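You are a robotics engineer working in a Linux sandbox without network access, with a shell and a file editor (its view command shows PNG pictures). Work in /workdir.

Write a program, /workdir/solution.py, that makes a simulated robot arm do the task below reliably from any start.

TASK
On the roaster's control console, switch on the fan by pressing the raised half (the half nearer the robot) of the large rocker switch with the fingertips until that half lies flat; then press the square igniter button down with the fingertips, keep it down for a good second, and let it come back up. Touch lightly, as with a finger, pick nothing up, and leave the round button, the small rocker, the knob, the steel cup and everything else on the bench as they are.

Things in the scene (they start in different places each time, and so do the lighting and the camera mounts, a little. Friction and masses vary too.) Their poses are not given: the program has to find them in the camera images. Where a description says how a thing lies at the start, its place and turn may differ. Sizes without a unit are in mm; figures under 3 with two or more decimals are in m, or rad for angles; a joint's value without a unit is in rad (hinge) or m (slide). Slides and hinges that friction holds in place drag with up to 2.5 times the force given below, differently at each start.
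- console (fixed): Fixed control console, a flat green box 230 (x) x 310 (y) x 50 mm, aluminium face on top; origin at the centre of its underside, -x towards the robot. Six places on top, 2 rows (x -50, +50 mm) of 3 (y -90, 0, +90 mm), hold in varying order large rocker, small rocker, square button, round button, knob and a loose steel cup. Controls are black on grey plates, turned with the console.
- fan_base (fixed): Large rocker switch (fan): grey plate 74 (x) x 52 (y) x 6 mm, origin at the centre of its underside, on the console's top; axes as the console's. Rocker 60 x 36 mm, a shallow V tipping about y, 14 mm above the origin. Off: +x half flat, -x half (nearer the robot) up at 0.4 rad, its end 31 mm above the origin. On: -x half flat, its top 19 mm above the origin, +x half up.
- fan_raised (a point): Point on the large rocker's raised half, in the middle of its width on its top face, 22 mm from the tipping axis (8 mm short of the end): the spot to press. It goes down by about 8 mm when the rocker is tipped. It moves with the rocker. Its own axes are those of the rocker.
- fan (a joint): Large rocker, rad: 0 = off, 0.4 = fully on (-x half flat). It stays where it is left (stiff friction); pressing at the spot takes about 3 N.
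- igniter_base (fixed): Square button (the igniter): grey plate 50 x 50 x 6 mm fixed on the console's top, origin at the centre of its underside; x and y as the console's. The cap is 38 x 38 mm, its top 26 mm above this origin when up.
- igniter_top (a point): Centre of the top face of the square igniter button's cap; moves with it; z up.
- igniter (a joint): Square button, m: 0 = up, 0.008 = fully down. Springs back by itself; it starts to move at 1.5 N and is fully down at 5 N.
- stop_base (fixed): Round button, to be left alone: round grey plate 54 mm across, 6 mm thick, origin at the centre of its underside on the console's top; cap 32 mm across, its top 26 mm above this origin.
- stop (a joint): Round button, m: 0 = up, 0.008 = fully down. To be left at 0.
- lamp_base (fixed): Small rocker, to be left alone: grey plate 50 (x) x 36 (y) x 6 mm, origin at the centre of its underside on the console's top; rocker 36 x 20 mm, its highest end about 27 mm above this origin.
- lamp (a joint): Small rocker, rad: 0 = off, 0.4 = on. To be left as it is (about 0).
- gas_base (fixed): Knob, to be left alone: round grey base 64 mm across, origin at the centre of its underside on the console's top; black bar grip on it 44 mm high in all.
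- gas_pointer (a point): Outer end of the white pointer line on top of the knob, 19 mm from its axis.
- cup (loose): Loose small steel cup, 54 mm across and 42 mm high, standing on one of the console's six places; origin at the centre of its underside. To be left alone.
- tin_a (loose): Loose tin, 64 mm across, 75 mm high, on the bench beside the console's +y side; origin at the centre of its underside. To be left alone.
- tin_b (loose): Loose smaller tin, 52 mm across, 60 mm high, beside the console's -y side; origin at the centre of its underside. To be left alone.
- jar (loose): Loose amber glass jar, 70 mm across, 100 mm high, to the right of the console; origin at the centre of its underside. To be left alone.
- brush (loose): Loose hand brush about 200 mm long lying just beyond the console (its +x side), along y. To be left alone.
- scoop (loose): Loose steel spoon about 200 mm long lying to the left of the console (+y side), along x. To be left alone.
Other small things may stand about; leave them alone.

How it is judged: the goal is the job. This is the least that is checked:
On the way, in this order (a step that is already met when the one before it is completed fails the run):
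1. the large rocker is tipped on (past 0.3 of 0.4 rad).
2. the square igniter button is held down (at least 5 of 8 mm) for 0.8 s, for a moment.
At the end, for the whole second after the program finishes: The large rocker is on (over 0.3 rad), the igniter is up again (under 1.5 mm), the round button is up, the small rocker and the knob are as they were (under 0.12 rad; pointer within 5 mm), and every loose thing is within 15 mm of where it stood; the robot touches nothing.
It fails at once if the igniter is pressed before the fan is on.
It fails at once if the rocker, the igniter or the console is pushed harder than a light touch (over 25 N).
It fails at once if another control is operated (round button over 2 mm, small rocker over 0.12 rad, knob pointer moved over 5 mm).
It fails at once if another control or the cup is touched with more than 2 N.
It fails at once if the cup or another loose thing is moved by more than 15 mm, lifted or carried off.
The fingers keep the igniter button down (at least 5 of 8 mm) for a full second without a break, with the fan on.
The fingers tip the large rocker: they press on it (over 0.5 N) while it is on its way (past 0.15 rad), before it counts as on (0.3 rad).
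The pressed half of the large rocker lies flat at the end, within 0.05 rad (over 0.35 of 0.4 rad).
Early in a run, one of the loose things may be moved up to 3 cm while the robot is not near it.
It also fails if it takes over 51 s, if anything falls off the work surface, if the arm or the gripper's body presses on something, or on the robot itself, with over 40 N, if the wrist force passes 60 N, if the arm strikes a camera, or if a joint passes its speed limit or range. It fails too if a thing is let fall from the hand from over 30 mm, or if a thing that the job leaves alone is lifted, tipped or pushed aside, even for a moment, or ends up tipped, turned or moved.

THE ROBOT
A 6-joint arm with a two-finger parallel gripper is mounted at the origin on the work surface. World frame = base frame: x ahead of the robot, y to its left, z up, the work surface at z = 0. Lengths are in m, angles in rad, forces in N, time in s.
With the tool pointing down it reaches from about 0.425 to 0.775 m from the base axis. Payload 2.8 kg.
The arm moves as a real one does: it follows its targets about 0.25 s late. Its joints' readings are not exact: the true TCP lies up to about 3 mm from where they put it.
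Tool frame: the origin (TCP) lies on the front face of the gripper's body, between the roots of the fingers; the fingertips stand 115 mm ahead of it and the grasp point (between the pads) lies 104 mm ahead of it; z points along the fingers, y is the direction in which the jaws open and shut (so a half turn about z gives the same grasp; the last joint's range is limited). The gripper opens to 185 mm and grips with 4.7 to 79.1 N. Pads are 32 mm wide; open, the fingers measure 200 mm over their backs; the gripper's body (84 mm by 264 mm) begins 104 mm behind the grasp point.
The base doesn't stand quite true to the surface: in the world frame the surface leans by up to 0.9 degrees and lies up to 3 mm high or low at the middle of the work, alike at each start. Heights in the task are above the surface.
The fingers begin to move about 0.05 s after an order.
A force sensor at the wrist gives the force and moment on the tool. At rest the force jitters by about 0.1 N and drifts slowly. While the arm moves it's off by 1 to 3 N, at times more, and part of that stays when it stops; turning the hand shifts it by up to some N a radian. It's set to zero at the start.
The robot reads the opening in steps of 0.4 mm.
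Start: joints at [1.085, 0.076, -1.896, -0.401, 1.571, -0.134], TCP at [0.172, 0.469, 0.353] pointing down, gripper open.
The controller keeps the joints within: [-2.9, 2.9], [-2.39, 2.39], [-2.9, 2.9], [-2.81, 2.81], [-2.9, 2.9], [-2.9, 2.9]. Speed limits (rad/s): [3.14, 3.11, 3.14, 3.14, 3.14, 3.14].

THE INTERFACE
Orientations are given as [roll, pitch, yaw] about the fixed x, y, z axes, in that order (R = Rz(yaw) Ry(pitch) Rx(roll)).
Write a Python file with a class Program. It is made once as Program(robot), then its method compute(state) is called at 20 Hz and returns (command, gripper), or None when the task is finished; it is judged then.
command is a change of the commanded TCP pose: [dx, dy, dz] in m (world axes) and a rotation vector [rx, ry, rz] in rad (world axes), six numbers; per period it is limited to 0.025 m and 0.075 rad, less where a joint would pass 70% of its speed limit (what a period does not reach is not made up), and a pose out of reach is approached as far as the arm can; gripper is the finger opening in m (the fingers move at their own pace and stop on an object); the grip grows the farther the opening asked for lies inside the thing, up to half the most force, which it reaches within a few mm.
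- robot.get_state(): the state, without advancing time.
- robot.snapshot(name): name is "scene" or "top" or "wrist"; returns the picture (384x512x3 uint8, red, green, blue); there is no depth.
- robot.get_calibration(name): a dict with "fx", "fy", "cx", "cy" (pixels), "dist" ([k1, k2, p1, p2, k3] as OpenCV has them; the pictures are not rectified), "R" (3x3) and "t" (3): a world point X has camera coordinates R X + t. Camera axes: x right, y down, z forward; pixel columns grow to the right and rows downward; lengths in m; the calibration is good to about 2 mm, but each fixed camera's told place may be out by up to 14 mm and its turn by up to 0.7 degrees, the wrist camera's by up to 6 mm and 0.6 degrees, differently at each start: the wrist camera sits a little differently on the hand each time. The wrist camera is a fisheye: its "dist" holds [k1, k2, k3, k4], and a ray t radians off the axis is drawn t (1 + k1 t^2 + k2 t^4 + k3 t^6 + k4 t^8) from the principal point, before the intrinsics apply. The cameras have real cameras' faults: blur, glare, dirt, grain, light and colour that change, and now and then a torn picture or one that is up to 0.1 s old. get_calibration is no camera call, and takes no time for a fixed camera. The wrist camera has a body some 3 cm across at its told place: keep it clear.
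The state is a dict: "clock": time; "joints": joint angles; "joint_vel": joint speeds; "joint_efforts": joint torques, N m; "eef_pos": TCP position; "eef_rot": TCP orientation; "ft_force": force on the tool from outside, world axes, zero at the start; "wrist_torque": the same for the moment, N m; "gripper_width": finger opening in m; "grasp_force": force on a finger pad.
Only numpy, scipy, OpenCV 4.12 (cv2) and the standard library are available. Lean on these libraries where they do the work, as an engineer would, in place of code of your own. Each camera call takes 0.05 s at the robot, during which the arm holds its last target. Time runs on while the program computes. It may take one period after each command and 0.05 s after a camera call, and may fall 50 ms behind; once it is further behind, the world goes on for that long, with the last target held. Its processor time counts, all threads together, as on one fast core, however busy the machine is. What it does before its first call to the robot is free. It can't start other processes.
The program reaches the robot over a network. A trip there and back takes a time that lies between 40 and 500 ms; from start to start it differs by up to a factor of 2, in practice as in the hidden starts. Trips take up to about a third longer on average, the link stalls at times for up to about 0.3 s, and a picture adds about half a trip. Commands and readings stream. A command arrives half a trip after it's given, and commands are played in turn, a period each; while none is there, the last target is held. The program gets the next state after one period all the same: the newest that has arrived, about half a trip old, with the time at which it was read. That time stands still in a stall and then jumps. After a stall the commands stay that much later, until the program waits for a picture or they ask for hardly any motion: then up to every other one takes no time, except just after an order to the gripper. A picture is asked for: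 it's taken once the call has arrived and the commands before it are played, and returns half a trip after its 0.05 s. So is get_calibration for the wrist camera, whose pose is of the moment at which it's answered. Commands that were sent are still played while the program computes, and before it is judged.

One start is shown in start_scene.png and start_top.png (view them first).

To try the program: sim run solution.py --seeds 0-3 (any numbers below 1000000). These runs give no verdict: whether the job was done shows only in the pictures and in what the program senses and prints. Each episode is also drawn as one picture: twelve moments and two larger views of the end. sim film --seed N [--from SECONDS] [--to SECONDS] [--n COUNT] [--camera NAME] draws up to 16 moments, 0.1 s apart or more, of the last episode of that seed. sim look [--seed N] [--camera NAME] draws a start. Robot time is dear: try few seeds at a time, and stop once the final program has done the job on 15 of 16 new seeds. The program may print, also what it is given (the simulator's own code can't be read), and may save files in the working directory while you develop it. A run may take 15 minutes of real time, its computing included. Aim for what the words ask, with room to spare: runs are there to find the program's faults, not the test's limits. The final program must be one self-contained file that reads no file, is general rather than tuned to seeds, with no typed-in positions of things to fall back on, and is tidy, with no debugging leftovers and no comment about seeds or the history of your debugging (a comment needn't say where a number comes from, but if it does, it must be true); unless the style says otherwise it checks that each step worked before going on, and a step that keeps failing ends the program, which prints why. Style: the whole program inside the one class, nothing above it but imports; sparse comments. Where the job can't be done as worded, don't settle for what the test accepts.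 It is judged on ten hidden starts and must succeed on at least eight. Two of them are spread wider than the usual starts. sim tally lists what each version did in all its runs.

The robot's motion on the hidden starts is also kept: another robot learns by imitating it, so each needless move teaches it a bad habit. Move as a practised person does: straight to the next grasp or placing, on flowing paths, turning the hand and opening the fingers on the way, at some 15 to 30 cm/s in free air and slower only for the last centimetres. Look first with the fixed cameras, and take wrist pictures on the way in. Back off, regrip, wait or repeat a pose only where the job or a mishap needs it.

View /workdir/start_scene.png

View /workdir/start_top.png

```bash
cd /workdir; ls -la; sim --help; sim run --help; sim look --help; sim film --help; nproc; python3 -c "import cv2,scipy,numpy;print(cv2.__version__,scipy.__version__,numpy.__version__)"; pip list 2>/dev/null
```

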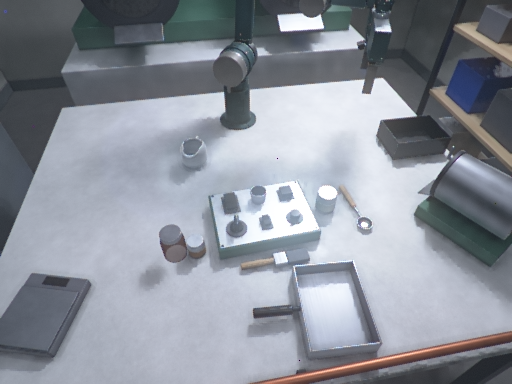

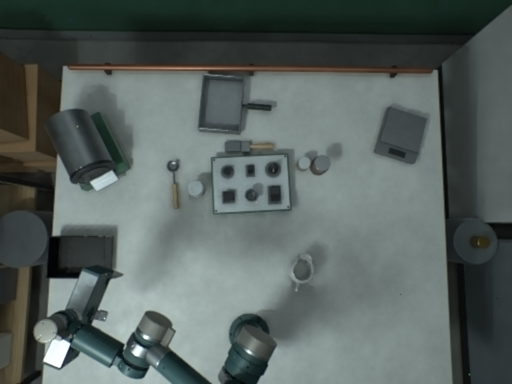

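```text
total 440
drwxr-xr-x  3 agent agent   4096 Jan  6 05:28 .
drwxr-xr-x 23 root  root    4096 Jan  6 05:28 ..
drwxr-xr-x  2 agent agent   4096 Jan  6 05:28 pics
-rw-r--r--  1 agent agent 239796 Jan  1  1970 start_scene.png
-rw-r--r--  1 agent agent 193312 Jan  1  1970 start_top.png
usage: sim [-h] {run,look,film,tally} ...

positional arguments:
  {run,look,film,tally}

options:
  -h, --help            show this help message and exit
usage: sim run [-h] [--seeds SEEDS] [--film] program

positional arguments:
  program

options:
  -h, --help     show this help message and exit
  --seeds SEEDS
  --film
usage: sim look [-h] [--seed SEED] [--camera CAMERA]

options:
  -h, --help       show this help message and exit
  --seed SEED
  --camera CAMERA
usage: sim film [-h] [--seed SEED] [--from START] [--to STOP] [--n N]
                [--camera CAMERA]

options:
  -h, --help       show this help message and exit
  --seed SEED
  --from START
  --to STOP
  --n N
  --camera CAMERA
4
4.12.0 1.16.1 2.3.5
```

```bash
cd /workdir; ls pics; for s in 0 1 2; do sim look --seed $s; done; sim look --seed 0 --camera wrist; ls pics . ; sim tally
```

```text
picture: /workdir/pics/look_1.png
picture: /workdir/pics/look_2.png
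picture: /workdir/pics/look_3.png
picture: /workdir/pics/look_4.png
.:
pics
start_scene.png
start_top.png

pics:
look_1.png
look_2.png
look_3.png
look_4.png
no runs yet
```

View /workdir/pics/look_1.png

View /workdir/pics/look_2.png

View /workdir/pics/look_4.png

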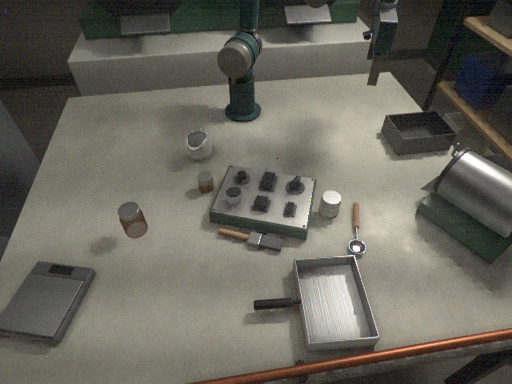

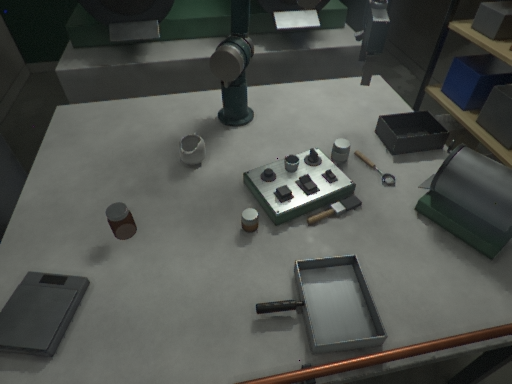

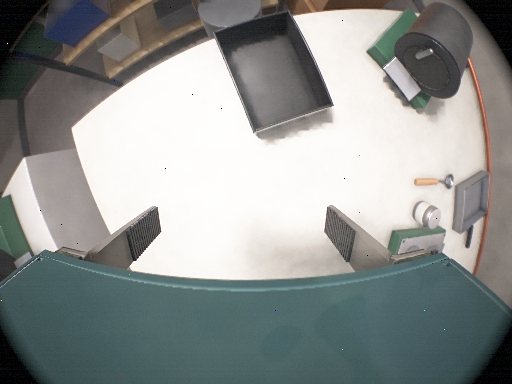

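```bash
cd /workdir; mkdir -p data; cat > probe.py <<'E'
import numpy as np, pickle, time, os
class Program:
    def __init__(s, robot):
        s.r=robot
    def compute(s, st):
        d={'state':st}
        for n in ['top','scene','wrist']:
            d[n]=s.r.snapshot(n); d[n+'_cal']=s.r.get_calibration(n)
            print(n, s.r.get_state()['clock'])
        d['top2']=s.r.snapshot('top')
        pickle.dump(d,open('data/p_%d.pkl'%(time.time()*1000),'wb'))
        print(st); 
        for n in ['top','scene','wrist']: print(d[n+'_cal'])
        return None
E
sim run probe.py --seeds 0-0; ls data
```

```text
seed 0: ran (2.18 s)
  peaks (forces smoothed over 0.04 s; joint_speed as a share of its limit): {'wrist_N': 0.03, 'joint_speed': 0.0}
  printed:
    top 0.1417
    scene 0.375
    wrist 0.6583
    {'clock': 0.0, 'joints': array([ 1.08499016,  0.07674278, -1.89645158, -0.4004789 ,  1.57079431,
           -0.13401142]), 'joint_vel': array([ 0.00172916, -0.0010869 , -0.00315241, -0.00064273, -0.00273559,
           -0.00031522]), 'joint_efforts': array([ 2.07766329e-01, -2.73330395e+01,  1.81351998e+01, -5.47614338e+00,
            6.26208502e-03,  2.73869853e-02]), 'eef_pos': array([0.17215452, 0.469149  , 0.35271543]), 'eef_rot': array([-3.14133824e+00,  1.90219917e-03,  1.21900183e+00]), 'ft_force': array([0., 0., 0.]), 'wrist_torque': array([-2.83423899e-05, -3.98786480e-04,  2.41230089e-04]), 'grasp_force': 0.0, 'gripper_width': 0.184626}
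    {'fx': 350.6773333333333, 'fy': 350.6773333333333, 'cx': 255.5, 'cy': 191.5, 'dist': array([-0.05,  0.06,  0.  ,  0.  ,  0.  ]), 'R': array([[-0.01305446, -0.999835  ,  0.01263108],
           [-0.99236243,  0.01140519, -0.12282808],
           [ 0.12266376, -0.01413806, -0.99234758]]), 't': array([-0.02078936,  0.57277539,  1.3363169 ])}
    {'fx': 345.69066666666663, 'fy': 345.25333333333333, 'cx': 259.22266666666667, 'cy': 191.72933333333333, 'dist': array([-0.0562 ,  0.06441,  0.0006 ,  0.00081, -0.02084]), 'R': array([[ 0.16188816,  0.98680808, -0.00142907],
           [ 0.71918558, -0.11897542, -0.68455603],
           [-0.67569544,  0.10979375, -0.72895885]]), 't': array([-0.07806439, -0.33821751,  1.52367046])}
    {'fx': 212.11599999999999, 'fy': 212.38000000000002, 'cx': 252.66799999999998, 'cy': 190.9, 'dist': array([-1.84e-02, -1.22e-03, -1.33e-03,  4.00e-05]), 'R': array([[ 0.93880367, -0.34445008,  0.00134417],
           [-0.33386922, -0.90899163,  0.24953068],
           [-0.08472902, -0.23470909, -0.96836596]]), 't': array([-0.01485838,  0.45091292,  0.57837598])}
1 run
p_1799213393688.pkl
```

```bash
cd /workdir; cat > probe.py <<'E'
import numpy as np, pickle, time, os
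class Program:
    def __init__(s, robot):
        s.r=robot
    def compute(s, st):
        d={'state':st}
        for n in ['top','scene']:
            d[n]=s.r.snapshot(n); d[n+'_cal']=s.r.get_calibration(n)
        pickle.dump(d,open('data/p_%d.pkl'%(time.time()*1000),'wb'))
        return None
E
sim run probe.py --seeds 1-15 | grep seed; ls data
cat > v.py <<'E'
import pickle,glob,cv2,numpy as np
fs=sorted(glob.glob('data/p_*.pkl'))
def rect(im,c,z=0.05,res=0.002):
    xs=np.arange(0.9,0.3,-res); ys=np.arange(0.32,-0.32,-res)
    X,Y=np.meshgrid(xs,ys,indexing='ij'); P=np.stack([X,Y,0*X+z],-1).reshape(-1,3)
    K=np.array([[c['fx'],0,c['cx']],[0,c['fy'],c['cy']],[0,0,1]])
    uv=cv2.projectPoints(P,cv2.Rodrigues(c['R'])[0],c['t'],K,c['dist'])[0].reshape(*X.shape,2).astype('f4')
    return cv2.remap(im,uv,None,cv2.INTER_CUBIC)
for n in ['top','scene']:
    L=[rect(d[n],d[n+'_cal']) for d in (pickle.load(open(f,'rb')) for f in fs)]
    cv2.imwrite(n+'_m.png',np.vstack([np.hstack(L[i:i+4]) for i in range(0,16,4)])[...,::-1])
d=pickle.load(open(fs[0],'rb'))
from scipy.spatial.transform import Rotation as Ro
c=d['wrist_cal'];Rt=Ro.from_euler('xyz',d['state']['eef_rot']).as_matrix()
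print(Rt.T@(-c['R'].T@c['t']-d['state']['eef_pos']), Rt.T@c['R'].T)
E
python3 v.py
```

View /workdir/top_m.png

View /workdir/scene_m.png

```text
seed 1: ran (1.68 s)
seed 2: ran (1.67 s)
seed 3: ran (1.57 s)
seed 4: ran (1.57 s)
seed 5: ran (1.62 s)
seed 6: ran (1.63 s)
seed 7: ran (1.55 s)
seed 8: ran (1.66 s)
seed 9: ran (1.61 s)
seed 10: ran (1.58 s)
seed 11: ran (1.61 s)
seed 12: ran (1.56 s)
seed 13: ran (1.59 s)
seed 14: ran (1.57 s)
seed 15: ran (1.63 s)
p_1799213393688.pkl
p_1799213407772.pkl
p_1799213407785.pkl
p_1799213408758.pkl
p_1799213408831.pkl
p_1799213410764.pkl
p_1799213410794.pkl
p_1799213411844.pkl
p_1799213411878.pkl
p_1799213413757.pkl
p_1799213413875.pkl
p_1799213414859.pkl
p_1799213414937.pkl
p_1799213416361.pkl
p_1799213416386.pkl
p_1799213417366.pkl
[ 0.08105531  0.01420023 -0.09502552] [[ 1.38660948e-04 -9.68839779e-01 -2.47688240e-01]
 [ 9.99998712e-01 -2.61676567e-04  1.58337528e-03]
 [-1.59885117e-03 -2.47688140e-01  9.68838495e-01]]
```

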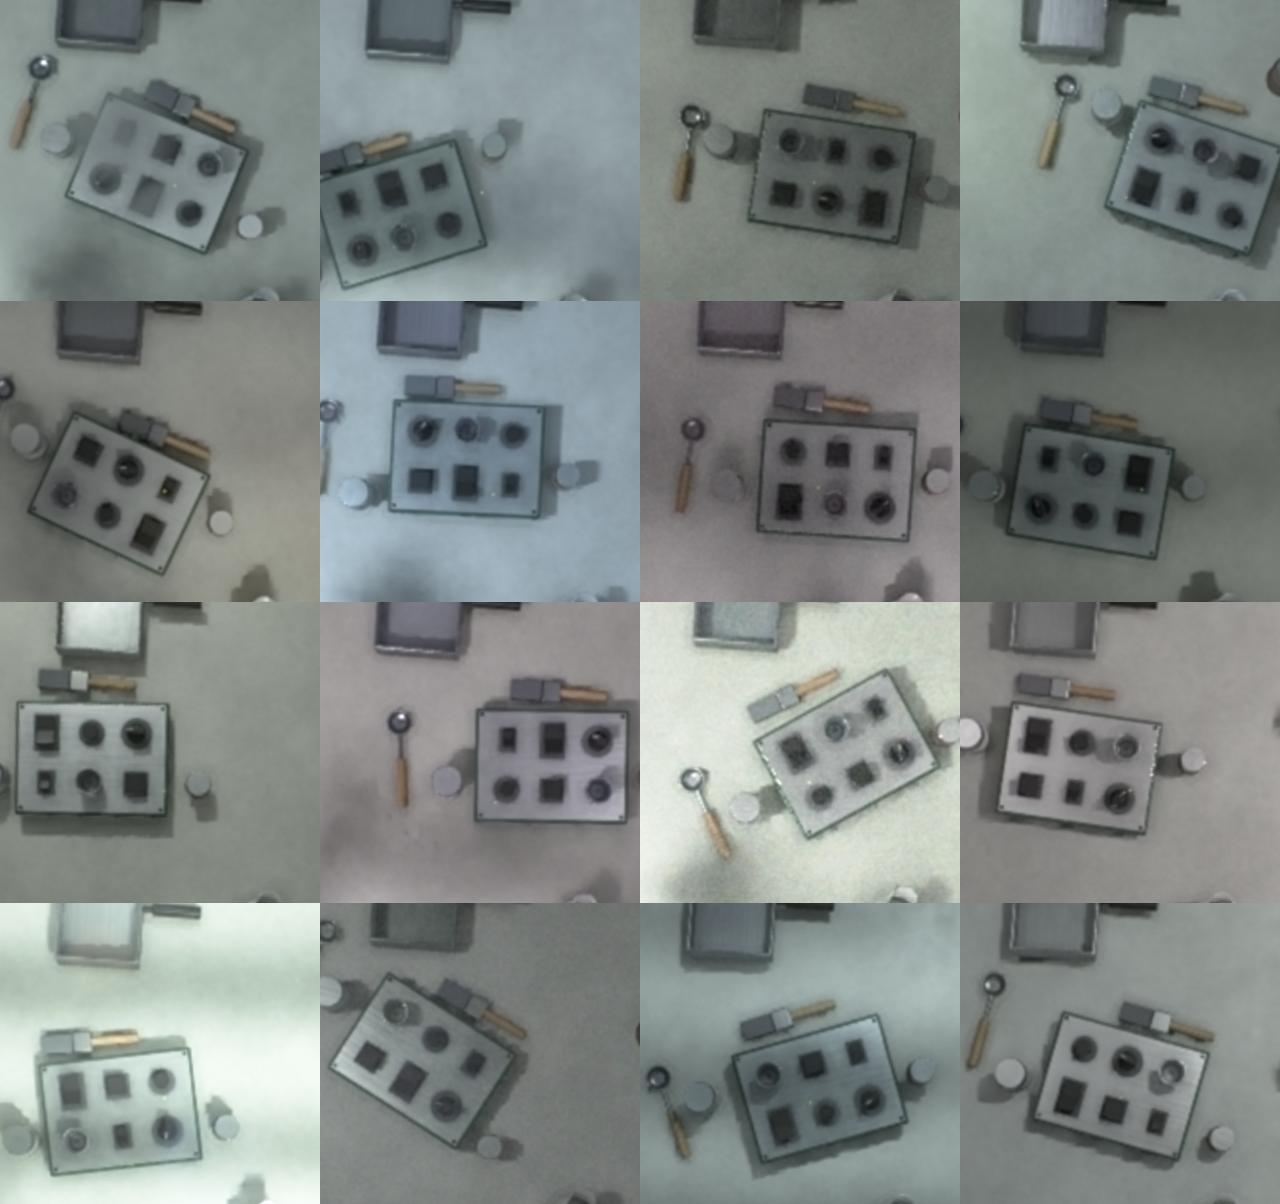

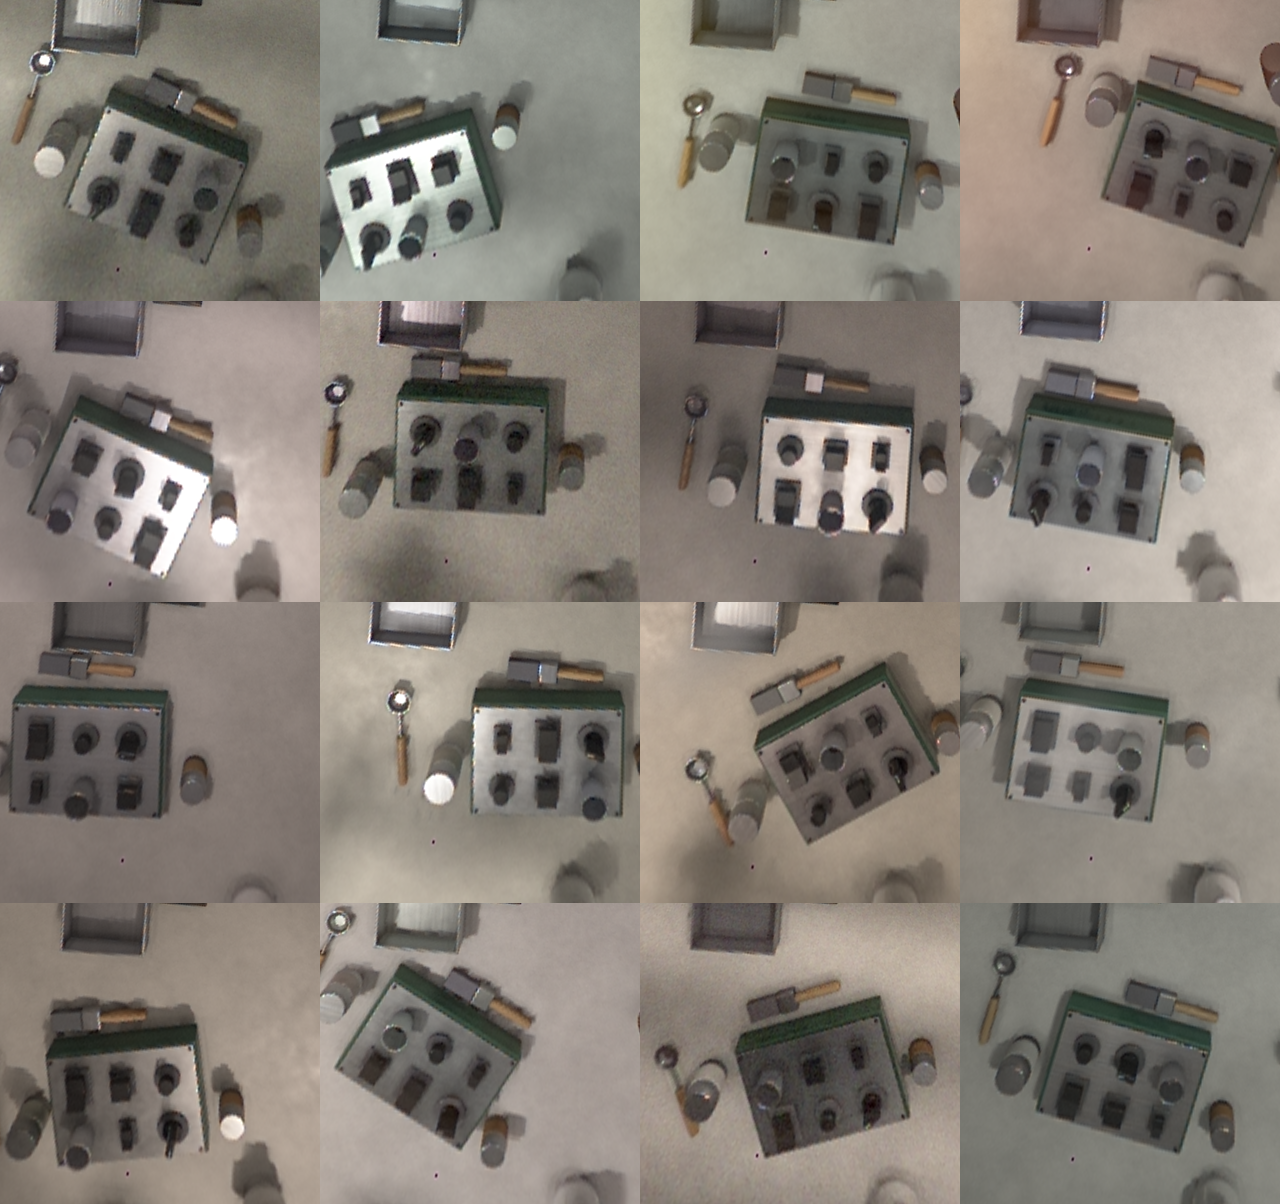

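```bash
cd /workdir; cat > vis.py <<'E'
import pickle,glob,cv2,numpy as np,time
def project(c,P):
    K=np.array([[c['fx'],0,c['cx']],[0,c['fy'],c['cy']],[0,0,1]])
    Q=P.reshape(-1,3)@c['R'].T+c['t']
    if len(c['dist'])==4:
        uv=cv2.fisheye.distortPoints((Q[:,:2]/Q[:,2:])[None],K,c['dist'])[0]
    else:
        x,y=(Q[:,:2]/Q[:,2:]).T; k1,k2,p1,p2,k3=c['dist']; r=x*x+y*y; g=1+r*(k1+r*(k2+r*k3))
        uv=np.c_[(x*g+2*p1*x*y+p2*(r+2*x*x))*c['fx']+c['cx'],(y*g+p1*(r+2*y*y)+2*p2*x*y)*c['fy']+c['cy']]
    return uv.reshape(*P.shape[:-1],2)
def rot(a): return np.array([[np.cos(a),-np.sin(a)],[np.sin(a),np.cos(a)]])
def grid(hx,hy,res):
    nx,ny=int(round(hx/res)),int(round(hy/res))
    return np.stack(np.meshgrid(np.arange(-nx,nx+1)*res,np.arange(-ny,ny+1)*res,indexing='ij'),-1)
def rectify(im,c,pose,z,hx,hy,res):
    g=grid(hx,hy,res)@rot(pose[2]).T+pose[:2]
    P=np.dstack([g,np.full(g.shape[:2],z)])
    return cv2.remap(im,project(c,P).astype('f4'),None,cv2.INTER_CUBIC,borderMode=cv2.BORDER_REPLICATE)
PL=np.array([[x,y] for x in(-.05,.05) for y in(-.09,0,.09)])
def band(a,s1,s2): return cv2.GaussianBlur(a,(0,0),s1)-cv2.GaussianBlur(a,(0,0),s2)
def find(im,c):
    res=.004
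    L=np.log(cv2.cvtColor(im,cv2.COLOR_RGB2GRAY).astype('f4')+8)
    A=band(rectify(L,c,np.array([.58,0,0]),.055,.42,.55,res),.8,5)
    G=grid(.2,.2,res); best=(-1,)
    for yaw in np.radians(np.arange(-60,61,3)):
        g=G@rot(yaw)
        d=np.max(np.abs(g)-[.112,.152],-1)
        T=-np.exp(-(d/.004)**2)
        for p in PL: T-=np.clip((.027-np.hypot(*(g-p).transpose(2,0,1)))/.008+.5,0,1)
        S=cv2.matchTemplate(A,band(T.astype('f4'),.8,5),cv2.TM_CCOEFF_NORMED)
        i=np.unravel_index(S.argmax(),S.shape)
        if S[i]>best[0]: best=(S[i],np.array([.58+(i[0]-(S.shape[0]-1)/2)*res,(i[1]-(S.shape[1]-1)/2)*res,yaw]))
    return best
if __name__=='__main__':
    for f in sorted(glob.glob('data/p_*.pkl')):
        d=pickle.load(open(f,'rb')); t=time.time()
        print([ (round(float(s),2),p.round(3)) for s,p in (find(d[n],d[n+'_cal']) for n in('top','scene'))],time.time()-t)
E
python3 vis.py
```

```text
[(0.65, array([ 0.556,  0.004, -0.367])), (0.47, array([ 0.54 ,  0.008, -0.367]))] 0.21632671356201172
[(0.74, array([0.472, 0.164, 0.314])), (0.52, array([0.508, 0.14 , 0.314]))] 0.20668816566467285
[(0.73, array([ 0.548, -0.064, -0.157])), (0.34, array([ 0.552, -0.06 , -0.157]))] 0.20953774452209473
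[(0.69, array([ 0.544, -0.148, -0.314])), (0.39, array([ 0.636, -0.168, -0.314]))] 0.20891165733337402
[(0.76, array([ 0.52 ,  0.084, -0.419])), (0.47, array([ 0.52 ,  0.08 , -0.419]))] 0.20599842071533203
[(0.73, array([ 0.588,  0.024, -0.052])), (0.45, array([ 0.6  ,  0.02 , -0.052]))] 0.2050323486328125
[(0.78, array([ 0.544, -0.072, -0.052])), (0.54, array([ 0.56 , -0.068, -0.105]))] 0.2022697925567627
[(0.76, array([ 0.52 ,  0.06 , -0.157])), (0.32, array([ 0.56 ,  0.064, -0.209]))] 0.2056138515472412
[(0.66, array([0.588, 0.136, 0.   ])), (0.42, array([ 0.592,  0.144, -0.052]))] 0.20806050300598145
[(0.77, array([ 0.572, -0.144,  0.   ])), (0.49, array([ 0.588, -0.132,  0.   ]))] 0.20533466339111328
[(0.73, array([ 0.596, -0.096,  0.524])), (0.42, array([ 0.592, -0.092,  0.471]))] 0.2076880931854248
[(0.73, array([ 0.568,  0.084, -0.157])), (0.46, array([ 0.592,  0.072, -0.157]))] 0.21431183815002441
[(0.75, array([0.484, 0.08 , 0.105])), (0.45, array([0.504, 0.068, 0.105]))] 0.2024095058441162
[(0.72, array([ 0.584,  0.116, -0.576])), (0.34, array([ 0.588,  0.1  , -0.576]))] 0.20355796813964844
[(0.7, array([ 0.528, -0.036,  0.262])), (0.26, array([ 0.516, -0.048,  0.314]))] 0.20663690567016602
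[(0.71, array([ 0.532,  0.   , -0.262])), (0.37, array([ 0.54 ,  0.   , -0.314]))] 0.21036648750305176
```

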